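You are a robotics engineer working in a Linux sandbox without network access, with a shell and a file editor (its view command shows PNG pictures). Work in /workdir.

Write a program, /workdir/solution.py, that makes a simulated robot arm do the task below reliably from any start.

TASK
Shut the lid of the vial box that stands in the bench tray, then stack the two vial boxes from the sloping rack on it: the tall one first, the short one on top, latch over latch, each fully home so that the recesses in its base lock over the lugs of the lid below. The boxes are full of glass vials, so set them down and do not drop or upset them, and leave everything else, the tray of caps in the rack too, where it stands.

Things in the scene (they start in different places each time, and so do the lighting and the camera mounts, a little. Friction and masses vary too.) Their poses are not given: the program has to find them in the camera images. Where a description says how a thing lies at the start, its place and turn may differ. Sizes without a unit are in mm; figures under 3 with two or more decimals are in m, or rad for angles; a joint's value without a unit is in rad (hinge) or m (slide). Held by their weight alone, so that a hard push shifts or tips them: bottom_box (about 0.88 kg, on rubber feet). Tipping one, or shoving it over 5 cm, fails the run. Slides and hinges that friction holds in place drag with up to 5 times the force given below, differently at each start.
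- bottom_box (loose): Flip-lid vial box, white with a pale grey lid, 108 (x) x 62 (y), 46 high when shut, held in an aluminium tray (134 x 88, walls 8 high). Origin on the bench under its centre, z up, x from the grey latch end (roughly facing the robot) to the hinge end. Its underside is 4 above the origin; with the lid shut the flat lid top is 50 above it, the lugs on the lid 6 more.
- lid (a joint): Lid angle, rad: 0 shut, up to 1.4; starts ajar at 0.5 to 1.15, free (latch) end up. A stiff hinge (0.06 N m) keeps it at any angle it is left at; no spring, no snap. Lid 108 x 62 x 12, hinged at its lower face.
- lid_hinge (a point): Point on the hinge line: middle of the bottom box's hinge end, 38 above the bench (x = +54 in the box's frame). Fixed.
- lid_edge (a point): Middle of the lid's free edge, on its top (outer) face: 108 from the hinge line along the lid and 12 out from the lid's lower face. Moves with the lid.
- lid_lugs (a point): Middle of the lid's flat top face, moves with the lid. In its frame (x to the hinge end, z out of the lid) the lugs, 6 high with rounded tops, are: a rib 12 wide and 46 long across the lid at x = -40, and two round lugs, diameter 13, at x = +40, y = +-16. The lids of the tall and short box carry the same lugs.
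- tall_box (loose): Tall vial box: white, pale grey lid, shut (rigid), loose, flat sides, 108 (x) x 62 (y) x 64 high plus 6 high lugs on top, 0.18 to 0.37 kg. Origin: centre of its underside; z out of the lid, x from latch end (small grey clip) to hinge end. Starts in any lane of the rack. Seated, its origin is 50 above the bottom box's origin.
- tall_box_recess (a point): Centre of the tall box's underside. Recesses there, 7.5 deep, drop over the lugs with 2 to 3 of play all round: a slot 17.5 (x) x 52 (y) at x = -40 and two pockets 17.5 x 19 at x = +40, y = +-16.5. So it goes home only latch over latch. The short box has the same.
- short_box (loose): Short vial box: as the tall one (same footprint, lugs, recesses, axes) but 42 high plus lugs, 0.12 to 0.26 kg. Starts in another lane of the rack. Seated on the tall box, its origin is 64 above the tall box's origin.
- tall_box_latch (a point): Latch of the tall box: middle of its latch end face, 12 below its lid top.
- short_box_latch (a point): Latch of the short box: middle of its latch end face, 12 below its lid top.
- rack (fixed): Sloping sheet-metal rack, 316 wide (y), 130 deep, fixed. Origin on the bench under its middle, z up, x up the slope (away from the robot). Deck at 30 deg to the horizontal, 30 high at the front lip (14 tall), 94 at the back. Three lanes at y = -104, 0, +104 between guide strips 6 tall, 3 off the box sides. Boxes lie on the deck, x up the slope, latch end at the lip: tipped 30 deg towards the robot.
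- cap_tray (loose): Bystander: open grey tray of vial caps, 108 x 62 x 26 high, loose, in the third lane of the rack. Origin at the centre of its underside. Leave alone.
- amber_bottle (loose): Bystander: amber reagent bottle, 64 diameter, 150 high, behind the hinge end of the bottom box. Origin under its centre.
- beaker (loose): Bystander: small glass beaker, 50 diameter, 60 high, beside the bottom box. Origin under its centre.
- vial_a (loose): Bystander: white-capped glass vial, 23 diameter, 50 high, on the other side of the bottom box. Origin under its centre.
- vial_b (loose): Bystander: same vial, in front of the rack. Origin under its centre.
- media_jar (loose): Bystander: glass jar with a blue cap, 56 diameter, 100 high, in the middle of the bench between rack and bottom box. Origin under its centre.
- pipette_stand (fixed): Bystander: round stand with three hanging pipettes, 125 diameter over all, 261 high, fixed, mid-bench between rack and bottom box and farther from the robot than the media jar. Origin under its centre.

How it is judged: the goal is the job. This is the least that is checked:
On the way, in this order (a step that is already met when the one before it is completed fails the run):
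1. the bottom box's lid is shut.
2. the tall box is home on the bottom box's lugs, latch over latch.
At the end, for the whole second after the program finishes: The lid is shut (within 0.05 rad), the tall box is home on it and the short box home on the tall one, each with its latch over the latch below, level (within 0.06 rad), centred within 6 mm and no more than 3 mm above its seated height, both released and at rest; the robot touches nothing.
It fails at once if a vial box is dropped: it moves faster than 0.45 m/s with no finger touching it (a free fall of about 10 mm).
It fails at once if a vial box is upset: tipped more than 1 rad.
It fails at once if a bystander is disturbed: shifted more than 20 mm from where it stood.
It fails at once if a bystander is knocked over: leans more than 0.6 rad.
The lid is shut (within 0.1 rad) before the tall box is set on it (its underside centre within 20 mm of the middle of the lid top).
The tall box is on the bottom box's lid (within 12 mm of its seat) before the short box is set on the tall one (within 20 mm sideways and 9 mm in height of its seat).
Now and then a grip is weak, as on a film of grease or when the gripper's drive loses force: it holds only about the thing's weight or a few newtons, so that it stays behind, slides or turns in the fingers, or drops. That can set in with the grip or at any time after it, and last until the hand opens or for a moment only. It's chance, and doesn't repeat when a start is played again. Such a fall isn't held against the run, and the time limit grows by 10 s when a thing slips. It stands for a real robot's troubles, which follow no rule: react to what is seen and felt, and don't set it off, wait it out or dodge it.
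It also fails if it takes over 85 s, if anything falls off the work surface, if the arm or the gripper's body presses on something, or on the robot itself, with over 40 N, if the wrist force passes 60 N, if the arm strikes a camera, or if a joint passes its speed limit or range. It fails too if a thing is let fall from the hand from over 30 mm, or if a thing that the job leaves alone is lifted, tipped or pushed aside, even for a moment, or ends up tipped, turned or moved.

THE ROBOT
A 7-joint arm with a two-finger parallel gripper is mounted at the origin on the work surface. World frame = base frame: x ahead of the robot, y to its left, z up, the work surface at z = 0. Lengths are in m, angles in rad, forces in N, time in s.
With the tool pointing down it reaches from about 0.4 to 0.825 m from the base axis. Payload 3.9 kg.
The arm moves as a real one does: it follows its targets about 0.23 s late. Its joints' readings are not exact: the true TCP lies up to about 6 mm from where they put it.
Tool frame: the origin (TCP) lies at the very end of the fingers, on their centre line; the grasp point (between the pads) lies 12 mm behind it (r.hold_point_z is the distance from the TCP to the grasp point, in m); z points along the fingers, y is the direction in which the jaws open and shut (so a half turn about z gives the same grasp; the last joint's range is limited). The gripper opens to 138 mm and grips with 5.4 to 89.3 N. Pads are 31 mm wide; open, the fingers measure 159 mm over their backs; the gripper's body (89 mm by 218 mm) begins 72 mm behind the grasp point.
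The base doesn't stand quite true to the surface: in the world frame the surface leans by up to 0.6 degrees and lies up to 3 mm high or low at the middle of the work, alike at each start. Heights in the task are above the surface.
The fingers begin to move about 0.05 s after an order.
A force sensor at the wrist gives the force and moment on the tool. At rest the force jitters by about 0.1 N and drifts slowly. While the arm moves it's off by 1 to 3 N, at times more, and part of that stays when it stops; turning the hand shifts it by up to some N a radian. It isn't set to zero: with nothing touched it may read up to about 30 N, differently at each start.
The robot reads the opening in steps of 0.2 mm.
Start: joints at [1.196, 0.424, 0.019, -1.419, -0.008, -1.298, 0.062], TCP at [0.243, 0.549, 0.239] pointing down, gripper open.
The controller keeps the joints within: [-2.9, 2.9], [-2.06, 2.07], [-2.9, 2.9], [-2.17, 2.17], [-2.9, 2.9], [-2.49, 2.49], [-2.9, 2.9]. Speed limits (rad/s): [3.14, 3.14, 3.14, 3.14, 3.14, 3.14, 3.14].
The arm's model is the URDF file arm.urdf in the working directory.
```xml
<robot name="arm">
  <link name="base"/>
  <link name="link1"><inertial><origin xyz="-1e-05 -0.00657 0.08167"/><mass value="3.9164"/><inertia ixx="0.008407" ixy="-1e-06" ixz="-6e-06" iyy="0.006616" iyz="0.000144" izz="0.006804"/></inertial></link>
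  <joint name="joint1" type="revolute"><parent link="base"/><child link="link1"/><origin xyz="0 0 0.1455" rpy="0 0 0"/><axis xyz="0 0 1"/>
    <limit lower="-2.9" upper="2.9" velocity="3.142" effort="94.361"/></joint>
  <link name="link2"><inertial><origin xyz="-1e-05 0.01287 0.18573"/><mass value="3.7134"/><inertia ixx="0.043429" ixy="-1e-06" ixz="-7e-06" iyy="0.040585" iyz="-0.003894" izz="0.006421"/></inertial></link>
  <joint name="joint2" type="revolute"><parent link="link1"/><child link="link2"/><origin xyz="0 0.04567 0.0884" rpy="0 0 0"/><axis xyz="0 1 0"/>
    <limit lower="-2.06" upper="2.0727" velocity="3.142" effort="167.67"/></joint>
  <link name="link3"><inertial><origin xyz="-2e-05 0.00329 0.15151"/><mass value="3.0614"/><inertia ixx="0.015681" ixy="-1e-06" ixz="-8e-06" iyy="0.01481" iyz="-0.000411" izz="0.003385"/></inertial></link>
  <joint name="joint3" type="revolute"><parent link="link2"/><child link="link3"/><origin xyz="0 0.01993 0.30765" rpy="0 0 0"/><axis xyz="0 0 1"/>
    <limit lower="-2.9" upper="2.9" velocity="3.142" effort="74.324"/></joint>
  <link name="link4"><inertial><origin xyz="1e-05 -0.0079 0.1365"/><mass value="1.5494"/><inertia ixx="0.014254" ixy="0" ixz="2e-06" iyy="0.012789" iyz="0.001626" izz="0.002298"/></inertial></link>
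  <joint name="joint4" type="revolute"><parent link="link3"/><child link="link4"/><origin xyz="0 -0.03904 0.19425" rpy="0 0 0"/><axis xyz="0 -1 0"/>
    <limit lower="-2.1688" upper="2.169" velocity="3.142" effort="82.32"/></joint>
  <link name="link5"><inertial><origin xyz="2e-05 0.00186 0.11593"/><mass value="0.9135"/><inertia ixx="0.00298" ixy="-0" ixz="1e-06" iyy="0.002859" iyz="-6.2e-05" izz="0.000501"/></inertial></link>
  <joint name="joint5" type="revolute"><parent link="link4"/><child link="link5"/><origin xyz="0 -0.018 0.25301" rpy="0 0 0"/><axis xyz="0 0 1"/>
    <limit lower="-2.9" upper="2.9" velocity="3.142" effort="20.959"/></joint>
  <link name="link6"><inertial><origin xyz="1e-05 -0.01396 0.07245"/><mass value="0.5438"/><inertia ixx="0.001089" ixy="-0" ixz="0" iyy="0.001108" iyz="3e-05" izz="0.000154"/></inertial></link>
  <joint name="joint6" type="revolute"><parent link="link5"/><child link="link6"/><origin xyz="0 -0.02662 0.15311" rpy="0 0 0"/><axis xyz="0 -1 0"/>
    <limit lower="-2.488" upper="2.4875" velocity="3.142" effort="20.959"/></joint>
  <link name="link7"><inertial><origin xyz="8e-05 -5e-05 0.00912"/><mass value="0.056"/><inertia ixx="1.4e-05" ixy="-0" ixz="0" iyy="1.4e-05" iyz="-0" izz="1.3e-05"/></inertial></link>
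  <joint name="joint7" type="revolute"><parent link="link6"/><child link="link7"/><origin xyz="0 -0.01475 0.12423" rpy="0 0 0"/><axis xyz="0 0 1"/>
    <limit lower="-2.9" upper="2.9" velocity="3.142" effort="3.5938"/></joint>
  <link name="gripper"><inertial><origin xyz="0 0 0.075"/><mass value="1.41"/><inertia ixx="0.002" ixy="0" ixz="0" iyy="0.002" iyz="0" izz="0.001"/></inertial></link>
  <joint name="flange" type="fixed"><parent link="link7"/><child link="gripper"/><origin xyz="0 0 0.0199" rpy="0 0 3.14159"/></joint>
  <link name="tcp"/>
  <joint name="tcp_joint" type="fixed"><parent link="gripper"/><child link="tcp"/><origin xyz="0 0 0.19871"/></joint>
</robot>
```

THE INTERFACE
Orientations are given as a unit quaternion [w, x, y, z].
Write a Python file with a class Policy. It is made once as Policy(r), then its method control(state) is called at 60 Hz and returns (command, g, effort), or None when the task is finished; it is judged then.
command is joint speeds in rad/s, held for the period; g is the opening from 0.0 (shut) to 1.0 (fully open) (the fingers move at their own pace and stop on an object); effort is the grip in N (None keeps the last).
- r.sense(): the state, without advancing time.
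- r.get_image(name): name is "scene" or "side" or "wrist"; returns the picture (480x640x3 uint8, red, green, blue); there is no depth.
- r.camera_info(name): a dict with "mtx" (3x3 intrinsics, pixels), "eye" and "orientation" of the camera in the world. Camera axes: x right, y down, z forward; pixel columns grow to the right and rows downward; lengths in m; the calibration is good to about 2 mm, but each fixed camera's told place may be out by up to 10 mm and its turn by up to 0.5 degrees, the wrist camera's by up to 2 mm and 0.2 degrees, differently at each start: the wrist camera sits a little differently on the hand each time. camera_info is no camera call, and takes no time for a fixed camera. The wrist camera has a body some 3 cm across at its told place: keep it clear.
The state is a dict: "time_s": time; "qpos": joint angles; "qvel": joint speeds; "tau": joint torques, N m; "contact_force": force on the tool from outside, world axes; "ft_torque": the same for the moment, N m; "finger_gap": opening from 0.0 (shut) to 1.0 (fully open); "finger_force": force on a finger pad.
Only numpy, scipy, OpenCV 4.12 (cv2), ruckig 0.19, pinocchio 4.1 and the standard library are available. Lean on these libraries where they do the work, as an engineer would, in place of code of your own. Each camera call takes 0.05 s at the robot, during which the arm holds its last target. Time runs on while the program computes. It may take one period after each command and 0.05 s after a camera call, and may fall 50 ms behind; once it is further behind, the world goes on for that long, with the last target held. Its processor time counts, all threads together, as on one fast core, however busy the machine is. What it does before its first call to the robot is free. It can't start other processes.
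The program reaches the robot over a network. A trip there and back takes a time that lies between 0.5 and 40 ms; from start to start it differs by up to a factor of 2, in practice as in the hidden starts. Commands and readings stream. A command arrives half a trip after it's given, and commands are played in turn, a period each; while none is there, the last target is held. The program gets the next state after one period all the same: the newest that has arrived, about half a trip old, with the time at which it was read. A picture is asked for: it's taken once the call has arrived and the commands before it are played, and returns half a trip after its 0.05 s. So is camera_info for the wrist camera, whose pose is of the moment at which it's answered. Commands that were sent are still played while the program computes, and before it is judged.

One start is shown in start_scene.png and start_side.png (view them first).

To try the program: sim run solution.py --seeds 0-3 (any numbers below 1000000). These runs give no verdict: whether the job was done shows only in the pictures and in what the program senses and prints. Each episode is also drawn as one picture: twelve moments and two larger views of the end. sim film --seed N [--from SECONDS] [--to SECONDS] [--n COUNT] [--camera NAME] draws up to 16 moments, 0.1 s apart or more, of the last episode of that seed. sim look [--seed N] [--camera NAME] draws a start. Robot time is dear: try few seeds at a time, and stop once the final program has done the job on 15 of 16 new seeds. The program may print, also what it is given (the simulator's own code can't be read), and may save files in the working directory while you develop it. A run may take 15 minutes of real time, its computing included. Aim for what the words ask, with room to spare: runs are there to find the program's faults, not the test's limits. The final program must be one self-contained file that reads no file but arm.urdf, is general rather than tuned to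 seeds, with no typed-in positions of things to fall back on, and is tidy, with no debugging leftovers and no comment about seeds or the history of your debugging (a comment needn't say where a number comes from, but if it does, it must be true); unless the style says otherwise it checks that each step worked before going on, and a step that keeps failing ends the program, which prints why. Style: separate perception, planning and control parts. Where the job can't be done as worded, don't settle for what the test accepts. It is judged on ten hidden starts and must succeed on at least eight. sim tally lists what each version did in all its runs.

View /workdir/start_scene.png

View /workdir/start_side.png

```bash
cd /workdir; ls -la; sim --help; sim run --help; sim look --help; sim film --help; nproc; python3 -V
```

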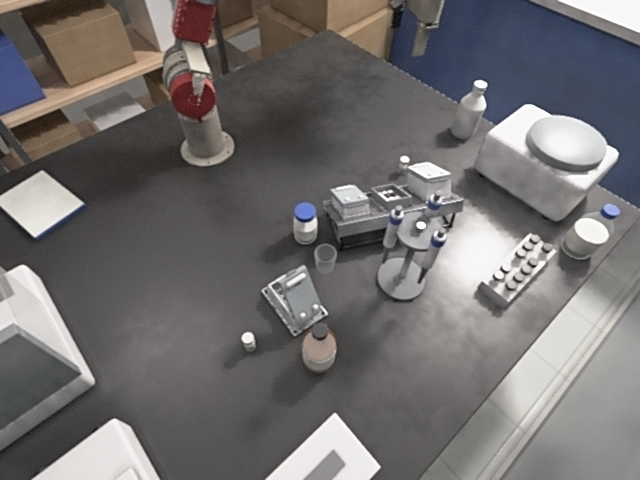

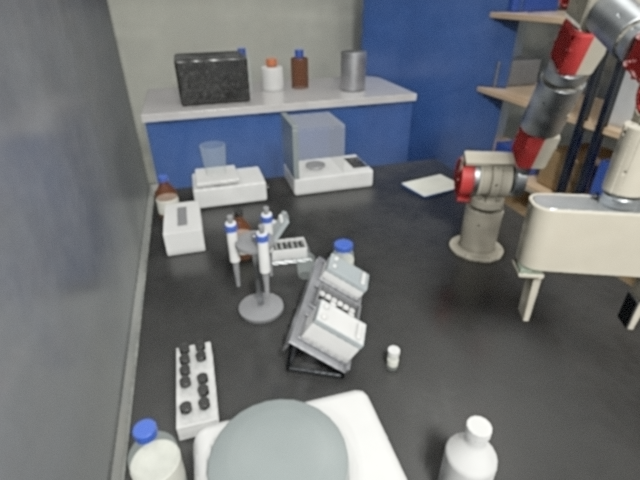

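```text
total 804
drwxr-xr-x  3 agent agent   4096 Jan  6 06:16 .
drwxr-xr-x 23 root  root    4096 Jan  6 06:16 ..
-rw-r--r--  1 agent agent   3475 Jan  1  1970 arm.urdf
drwxr-xr-x  2 agent agent   4096 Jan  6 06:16 pics
-rw-r--r--  1 agent agent 420678 Jan  1  1970 start_scene.png
-rw-r--r--  1 agent agent 383335 Jan  1  1970 start_side.png
usage: sim [-h] {run,look,film,tally} ...

positional arguments:
  {run,look,film,tally}

options:
  -h, --help            show this help message and exit
usage: sim run [-h] [--seeds SEEDS] [--film] program

positional arguments:
  program

options:
  -h, --help     show this help message and exit
  --seeds SEEDS
  --film
usage: sim look [-h] [--seed SEED] [--camera CAMERA]

options:
  -h, --help       show this help message and exit
  --seed SEED
  --camera CAMERA
usage: sim film [-h] [--seed SEED] [--from START] [--to STOP] [--n N]
                [--camera CAMERA]

options:
  -h, --help       show this help message and exit
  --seed SEED
  --from START
  --to STOP
  --n N
  --camera CAMERA
4
Python 3.13.15
```

```bash
cd /workdir; for s in 1 2 3 4 5 6; do sim look --seed $s; done; sim look --seed 1 --camera wrist; ls pics; sim tally; python3 -c "import cv2, pinocchio, ruckig, scipy; print('ok')"; pip list 2>/dev/null
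```

```text
picture: /workdir/pics/look_1.png
picture: /workdir/pics/look_2.png
picture: /workdir/pics/look_3.png
picture: /workdir/pics/look_4.png
picture: /workdir/pics/look_5.png
picture: /workdir/pics/look_6.png
picture: /workdir/pics/look_7.png
look_1.png
look_2.png
look_3.png
look_4.png
look_5.png
look_6.png
look_7.png
no runs yet
ok
```

```bash
cd /workdir; python3 -c "
import cv2,numpy as np
ims=[cv2.imread(f'pics/look_{i}.png') for i in range(1,8)]
print([i.shape for i in ims])
cv2.imwrite('m.png',np.vstack([np.hstack(ims[0:3]),np.hstack(ims[3:6])]))"
```

View /workdir/m.png

View /workdir/pics/look_7.png

```text
[(480, 640, 3), (480, 640, 3), (480, 640, 3), (480, 640, 3), (480, 640, 3), (480, 640, 3), (480, 640, 3)]
```

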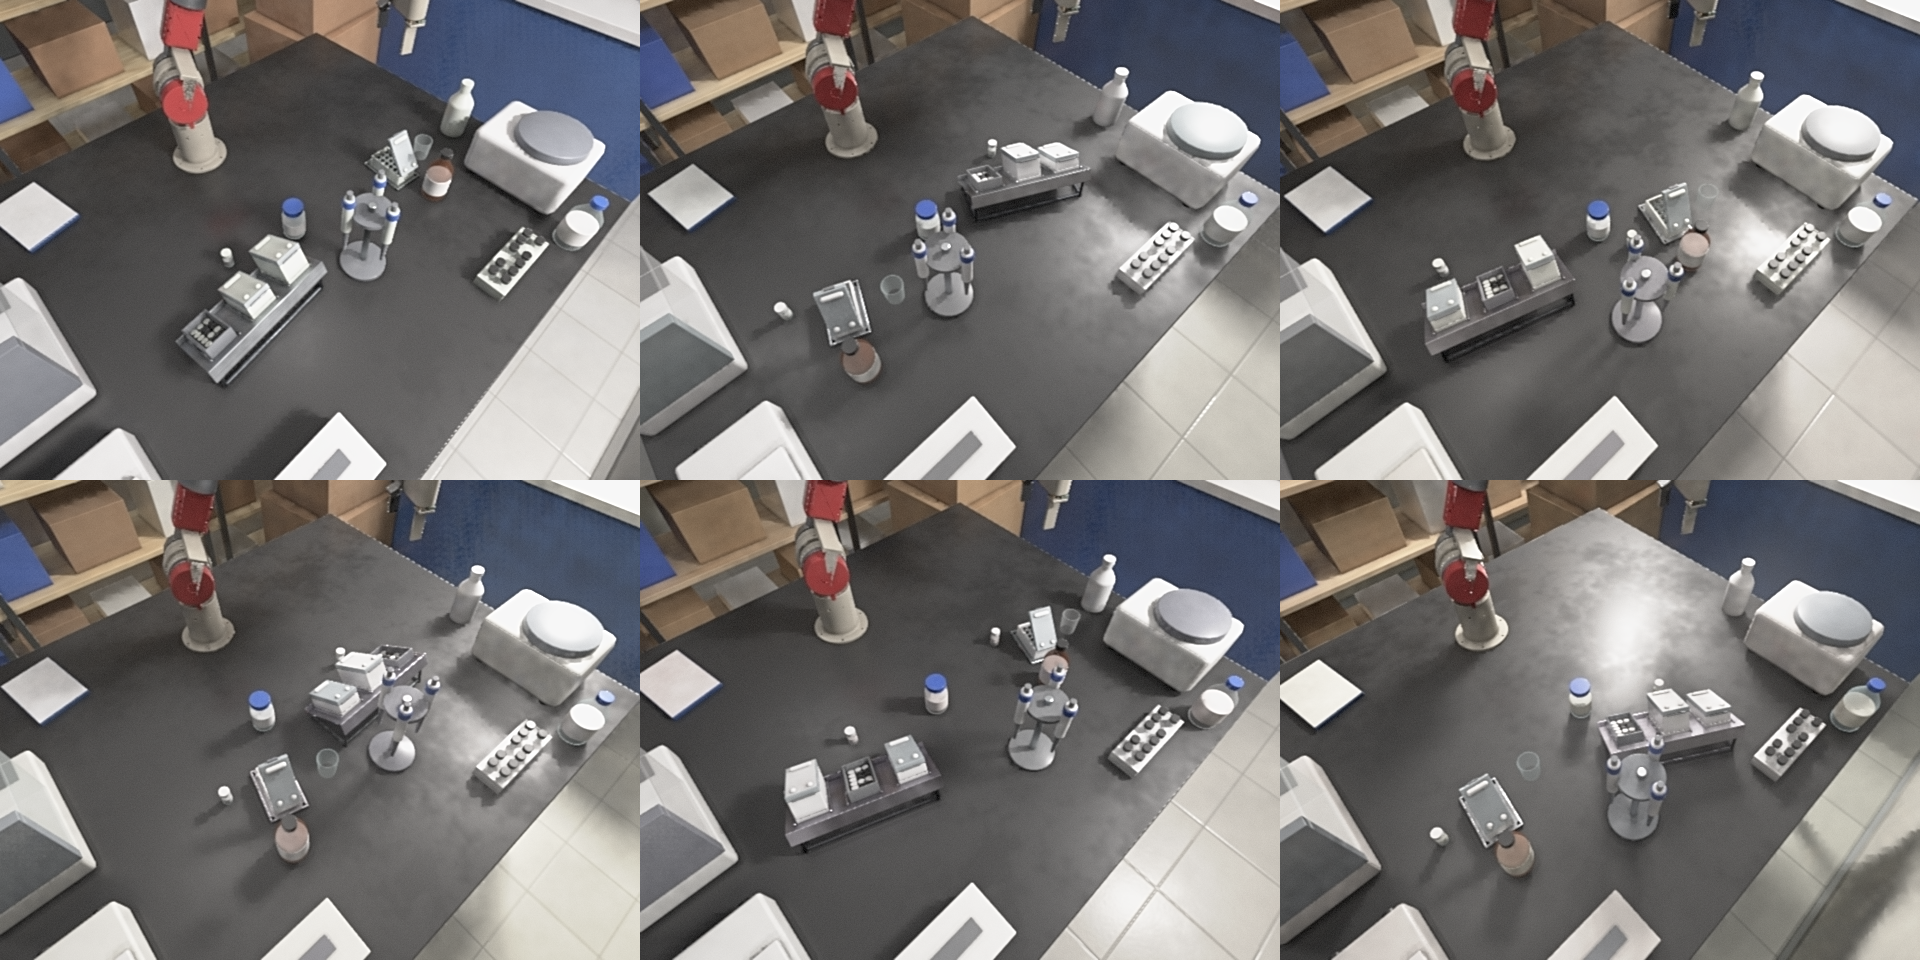

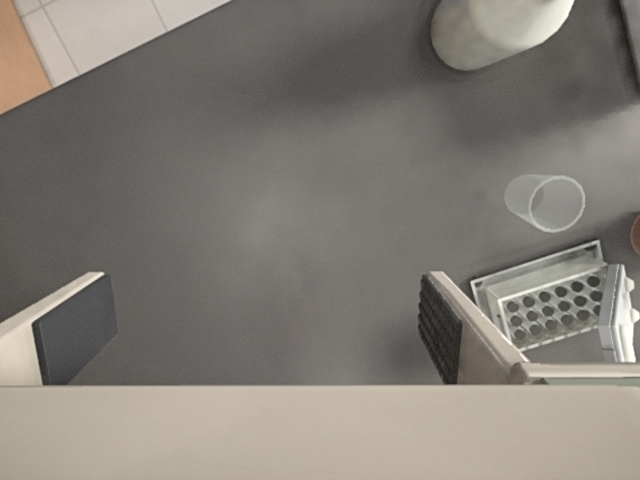

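```bash
cd /workdir; mkdir -p dev data; cat > dev/probe.py <<'E'
import numpy as np, pinocchio as pin, cv2
from scipy.spatial.transform import Rotation as Rot
np.set_printoptions(precision=4,suppress=True)
class Policy:
    def __init__(s,r):
        s.r=r; s.n=0
        print([a for a in dir(r) if not a.startswith('_')], r.hold_point_z)
        s.m=pin.buildModelFromUrdf('arm.urdf'); s.d=s.m.createData(); s.f=s.m.getFrameId('tcp')
        st=r.sense(); print(st)
        for c in ('scene','side','wrist'): print(c,r.camera_info(c))
        s.rel(st)
    def rel(s,st):
        pin.framesForwardKinematics(s.m,s.d,np.array(st['qpos'])); T=s.d.oMf[s.f].homogeneous
        ci=s.r.camera_info('wrist'); C=np.eye(4); q=ci['orientation']; C[:3,:3]=Rot.from_quat([*q[1:],q[0]]).as_matrix(); C[:3,3]=ci['eye']
        print(T); print(np.linalg.inv(T)@C)
    def control(s,st):
        s.n+=1
        v=np.zeros(7)
        if s.n<60: v[0]=-0.5; v[1]=-0.2; v[6]=0.5
        if s.n%4==0 and s.n<110: print(s.n,round(st['time_s'],3),np.array(st['qpos'])[[0,1,6]],np.array(st['qvel'])[0],np.array(st['contact_force']),st['finger_gap'],st['finger_force'])
        if s.n==130: s.rel(st); return None
        return v,1.0 if s.n<20 else 0.0,20
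E
sim run dev/probe.py --seeds 1
```

```text
seed 1: ran (3.46 s)
  peaks (forces smoothed over 0.04 s; joint_speed as a share of its limit): {'wrist_N': 6.15, 'joint_speed': 0.16}
  printed:
    ['PlanningError', 'camera_info', 'get_image', 'hold_point_z', 'sense'] 0.0115
    {'time_s': 0.0, 'qpos': array([ 1.2006,  0.4243,  0.0265, -1.4198, -0.0049, -1.2964,  0.06  ]), 'qvel': array([ 0.0007, -0.0005, -0.0006,  0.0026, -0.008 ,  0.0024, -0.0035]), 'tau': array([ -0.9753, -41.8655,  -1.0625,  19.5026,  -0.9721,  -0.0367,
             0.0258]), 'contact_force': array([ 0.7263, -4.9356, -2.1992]), 'ft_torque': array([-0.0499,  0.0124, -0.0601]), 'finger_force': 0.0, 'finger_gap': 1.0003924989097253}
    scene {'mtx': array([[401.2726,   0.    , 316.1338],
           [  0.    , 401.2726, 230.4627],
           [  0.    ,   0.    ,   1.    ]]), 'eye': array([ 0.8921, -0.3729,  0.8216]), 'orientation': array([-0.2905,  0.8718,  0.3746, -0.1234])}
    side {'mtx': array([[429.5183,   0.    , 313.1058],
           [  0.    , 429.5183, 243.1518],
           [  0.    ,   0.    ,   1.    ]]), 'eye': array([0.7848, 0.9604, 0.6712]), 'orientation': array([-0.0671,  0.1268,  0.8541, -0.4999])}
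    wrist {'mtx': array([[421.1685,   0.    , 318.6943],
           [  0.    , 421.1685, 240.0374],
           [  0.    ,   0.    ,   1.    ]]), 'eye': array([0.2878, 0.6123, 0.416 ]), 'orientation': array([ 0.1239,  0.972 , -0.1977, -0.0284])}
    [[ 0.3938  0.9192 -0.0054  0.2359]
     [ 0.9192 -0.3937  0.0033  0.5525]
     [ 0.0009 -0.0063 -1.      0.238 ]
     [ 0.      0.      0.      1.    ]]
    [[ 0.0025 -0.9674 -0.2531  0.0757]
     [ 1.      0.0024  0.0006  0.0231]
     [-0.     -0.2531  0.9674 -0.178 ]
     [ 0.      0.      0.      1.    ]]
    4 0.058 [1.2    0.4243 0.0599] -0.016264808611253772 [ 2.475  -5.6566 -2.2166] 1.0003924989097253 0.0
    8 0.125 [1.1973 0.4231 0.0627] -0.09071180778380267 [-1.3471 -3.6921 -3.0056] 1.0003924989097253 0.0
    12 0.192 [1.1854 0.4184 0.0748] -0.2622944238603653 [-0.1297 -3.9264 -3.0461] 1.0003924989097253 0.0
    16 0.258 [1.1646 0.4104 0.0949] -0.3461281036385054 [ 1.6702 -4.3385 -3.4164] 1.0003924989097253 0.0
    20 0.325 [1.1393 0.4004 0.1189] -0.4082748026020057 [ 0.8821 -5.0475 -1.8682] 1.0003924989097253 0.0
    24 0.392 [1.1108 0.3891 0.1464] -0.444373452620944 [ 0.5403 -5.3333 -1.455 ] 0.9930149731065561 0.0
    28 0.458 [1.0804 0.377  0.1762] -0.46662031213404004 [ 0.7526 -5.2037 -2.3312] 0.9059601686291612 0.0
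    32 0.525 [1.0488 0.3642 0.2074] -0.47951947446908194 [-0.0067 -5.3011 -1.6735] 0.7864442506178223 0.0
    36 0.592 [1.0164 0.3513 0.2395] -0.4884271006790651 [ 1.4676 -4.3322 -2.2012] 0.6565997964820468 0.0
    40 0.658 [0.9838 0.3381 0.2721] -0.4944032014073216 [ 0.873  -5.8892 -3.3837] 0.5252798371856374 0.0
    44 0.725 [0.9507 0.3248 0.3049] -0.49559976814647755 [ 0.2206 -6.0938 -4.6355] 0.39395987788922804 0.0
    48 0.792 [0.9176 0.3115 0.338 ] -0.496208146783967 [ 0.4668 -5.3163 -2.3139] 0.2626399185928187 0.0
    52 0.858 [0.8844 0.2981 0.3711] -0.4980013561360133 [-0.5647 -5.6532 -3.5548] 0.12984445413577556 0.0
    56 0.925 [0.8511 0.2846 0.4044] -0.49910446040793177 [-1.0581 -5.8807 -3.5675] 0.0339366186945777 0.0
    60 0.992 [0.8178 0.2712 0.4376] -0.4992206341780334 [ 0.1367 -6.057  -2.3378] 0.008853030963802877 0.0
    64 1.058 [0.7846 0.2578 0.4702] -0.49590251550251807 [-1.5745 -6.5883 -1.6913] 0.002951010321267626 0.0
    68 1.125 [0.7521 0.2461 0.4971] -0.48020750832673387 [-1.2525 -6.2565 -2.1984] 0.002951010321267626 0.0
    72 1.192 [0.729  0.2388 0.5171] -0.23411919368006587 [-0.2972 -6.8699 -2.989 ] 0.002951010321267626 0.0
    76 1.258 [0.7155 0.2335 0.5374] -0.1313608451083508 [  5.3738 -12.4718  -1.5114] 0.002951010321267626 0.0
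    80 1.325 [0.7094 0.2305 0.5473] -0.03630723184531977 [-1.2849 -7.9561 -2.9082] 0.002951010321267626 0.0
    84 1.392 [0.706  0.2293 0.542 ] -0.02732930347008555 [ 0.7831 -6.0049 -1.8338] 0.002951010321267626 0.0
    88 1.458 [0.7105 0.2288 0.5469] 0.07539598176492159 [-1.7966 -5.0423 -3.481 ] 0.002951010321267626 0.0
    92 1.525 [0.7142 0.2282 0.5489] 0.006418298777280443 [-2.3891 -3.8882 -2.3985] 0.002951010321267626 0.0
    96 1.592 [0.7118 0.228  0.5505] -0.07687665733995237 [-0.7881 -5.9407 -2.9463] 0.002951010321267626 0.0
    100 1.658 [0.7073 0.228  0.5515] -0.058473956347861136 [-1.0885 -5.4129 -3.0942] 0.002951010321267626 0.0
    104 1.725 [0.7041 0.228  0.5521] -0.03869005566682198 [-1.1217 -6.2268 -2.7433] 0.002951010321267626 0.0
    108 1.792 [0.7019 0.2279 0.5525] -0.022939375704975156 [-1.4579 -5.6904 -2.586 ] 0.002951010321267626 0.0
    [[ 0.9726  0.1784  0.1489  0.4634]
     [ 0.1602 -0.9789  0.1266  0.3613]
     [ 0.1683 -0.0992 -0.9807  0.3557]
     [ 0.      0.      0.      1.    ]]
    [[ 0.0025 -0.9674 -0.2531  0.0757]
     [ 1.      0.0024  0.0007  0.0231]
     [-0.     -0.2531  0.9674 -0.178 ]
     [ 0.      0.      0.      1.    ]]
seed 1 drawn, picture: /workdir/pics/film_1_1.png
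1 run
```

```bash
cd /workdir; cat > dev/base.py <<'E'
import numpy as np, pinocchio as pin, cv2, pickle, os, time
from scipy.spatial.transform import Rotation as Rot
np.set_printoptions(precision=4,suppress=True,linewidth=160)
DT=1/60
def pose(R,p):
    T=np.eye(4); T[:3,:3]=R; T[:3,3]=p; return T
def down(x,y,z,yaw,tilt=0):
    return pose(Rot.from_euler('ZY',[yaw,-tilt]).as_matrix()@np.diag([1,-1,-1.]),[x,y,z])
def campose(ci):
    q=ci['orientation']; return pose(Rot.from_quat([*q[1:],q[0]]).as_matrix(),ci['eye'])
class Arm:
    def __init__(s):
        s.m=pin.buildModelFromUrdf('arm.urdf'); s.d=s.m.createData(); s.f=s.m.getFrameId('tcp')
    def fk(s,q):
        pin.framesForwardKinematics(s.m,s.d,np.asarray(q)); return s.d.oMf[s.f].homogeneous.copy()
    def ik(s,T,q):
        q=q.copy()
        for i in range(60):
            C=s.fk(q); e=np.r_[T[:3,3]-C[:3,3],pin.log3(T[:3,:3]@C[:3,:3].T)]
            J=pin.computeFrameJacobian(s.m,s.d,q,s.f,pin.LOCAL_WORLD_ALIGNED)
            J=J.copy(); J[:,2]=0
            dq=J.T@np.linalg.solve(J@J.T+1e-5*np.eye(6),e); q+=dq*min(1,0.3/(np.abs(dq).max()+1e-9))
            if np.abs(e).max()<1e-6: break
        return q
class Base:
    def __init__(s,r):
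        s.r=r; s.arm=Arm(); s.st=r.sense(); s.q=np.array(s.st['qpos']); s.g=1.; s.eff=20; s.gen=s.run(); s.shots=[]; s.log=[]
        s.wi=r.camera_info('wrist'); s.mount=np.linalg.inv(s.arm.fk(s.q))@campose(s.wi)
    def control(s,st):
        s.st=st; s.log.append((st,s.q.copy()))
        try: q=next(s.gen)
        except StopIteration: return None
        v=(q-s.q)/DT; s.q=q.copy(); return v,s.g,s.eff
    def movej(s,q,v=1.0):
        q0=s.q.copy(); T=max(0.8,np.abs(q-q0).max()*1.875/v); n=int(T/DT)
        for i in range(1,n+1):
            u=i/n; yield q0+(q-q0)*(10*u**3-15*u**4+6*u**5)
    def wait(s,t):
        for i in range(int(t/DT)): yield s.q
    def shot(s,name):
        im=s.r.get_image(name); ci=s.r.camera_info(name)
        s.shots.append(dict(name=name,im=im,K=ci['mtx'],T=campose(ci),q=s.st['qpos'],qc=s.q.copy(),t=s.st['time_s']))
    def save(s,tag):
        n=len([f for f in os.listdir('data') if f.startswith(tag)])
        pickle.dump(dict(shots=s.shots,log=s.log,mount=s.mount),open(f'data/{tag}{n:02d}_{os.getpid()}.pkl','wb')); print('saved',n,os.getpid())
E
cat dev/base.py > dev/survey.py; cat >> dev/survey.py <<'E'
class Policy(Base):
    def run(s):
        s.shot('scene'); s.shot('side')
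        for a in (0.55,0,-0.55):
            T=down(0.6*np.cos(a),0.6*np.sin(a),0.36,a,0.1)
            yield from s.movej(s.arm.ik(T,s.q)); yield from s.wait(0.6); s.shot('wrist')
            print(s.q, s.st['qpos']-s.q)
        s.save('sv')
E
sim run dev/survey.py --seeds 1-4; ls data
```

```text
seed 1: ran (6.53 s)
  peaks (forces smoothed over 0.04 s; joint_speed as a share of its limit): {'wrist_N': 6.03, 'joint_speed': 0.29}
  printed:
    [ 0.5898  0.3181  0.0265 -1.2757 -0.0148 -1.4481  0.0656] [ 0.001   0.0002 -0.0011 -0.0003 -0.0031 -0.0014 -0.0004]
    [ 0.0398  0.3181  0.0265 -1.2757 -0.0148 -1.4481  0.0656] [ 0.004  -0.0002 -0.0035  0.001  -0.003  -0.0019  0.0004]
    [-0.5102  0.3181  0.0265 -1.2757 -0.0148 -1.4481  0.0656] [ 0.0046 -0.0001 -0.0022  0.001  -0.0031 -0.0018  0.001 ]
    saved 1 2030
seed 2: ran (6.54 s)
  peaks (forces smoothed over 0.04 s; joint_speed as a share of its limit): {'wrist_N': 6.03, 'joint_speed': 0.29}
  printed:
    [ 0.5898  0.3181  0.0265 -1.2757 -0.0148 -1.4481  0.0656] [ 0.001   0.0002 -0.0011 -0.0003 -0.0031 -0.0014 -0.0004]
    [ 0.0398  0.3181  0.0265 -1.2757 -0.0148 -1.4481  0.0656] [ 0.004  -0.0002 -0.0035  0.001  -0.003  -0.0019  0.0005]
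    [-0.5102  0.3181  0.0265 -1.2757 -0.0148 -1.4481  0.0656] [ 0.0046 -0.0001 -0.0022  0.001  -0.0031 -0.0018  0.001 ]
    saved 3 2031
seed 3: ran (6.53 s)
  peaks (forces smoothed over 0.04 s; joint_speed as a share of its limit): {'wrist_N': 6.03, 'joint_speed': 0.29}
  printed:
    [ 0.5898  0.3181  0.0265 -1.2757 -0.0148 -1.4481  0.0656] [ 0.001   0.0002 -0.0011 -0.0003 -0.0031 -0.0014 -0.0004]
    [ 0.0398  0.3181  0.0265 -1.2757 -0.0148 -1.4481  0.0656] [ 0.004  -0.0002 -0.0035  0.001  -0.003  -0.0019  0.0004]
    [-0.5102  0.3181  0.0265 -1.2757 -0.0148 -1.4481  0.0656] [ 0.0046 -0.0001 -0.0022  0.001  -0.0031 -0.0018  0.001 ]
    saved 0 2032
seed 4: ran (6.54 s)
  peaks (forces smoothed over 0.04 s; joint_speed as a share of its limit): {'wrist_N': 6.03, 'joint_speed': 0.29}
  printed:
    [ 0.5898  0.3181  0.0265 -1.2757 -0.0148 -1.4481  0.0656] [ 0.001   0.0002 -0.0011 -0.0003 -0.0031 -0.0014 -0.0004]
    [ 0.0398  0.3181  0.0265 -1.2757 -0.0148 -1.4481  0.0656] [ 0.004  -0.0002 -0.0035  0.001  -0.003  -0.0019  0.0005]
    [-0.5102  0.3181  0.0265 -1.2757 -0.0148 -1.4481  0.0656] [ 0.0046 -0.0001 -0.0022  0.001  -0.0031 -0.0018  0.001 ]
    saved 2 2035
seed 1 drawn, picture: /workdir/pics/film_5_1.png
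seed 2 drawn, picture: /workdir/pics/film_5_2.png
seed 3 drawn, picture: /workdir/pics/film_5_3.png
seed 4 drawn, picture: /workdir/pics/film_5_4.png
4 run
sv00_2032.pkl
sv01_2030.pkl
sv02_2035.pkl
sv03_2031.pkl
```

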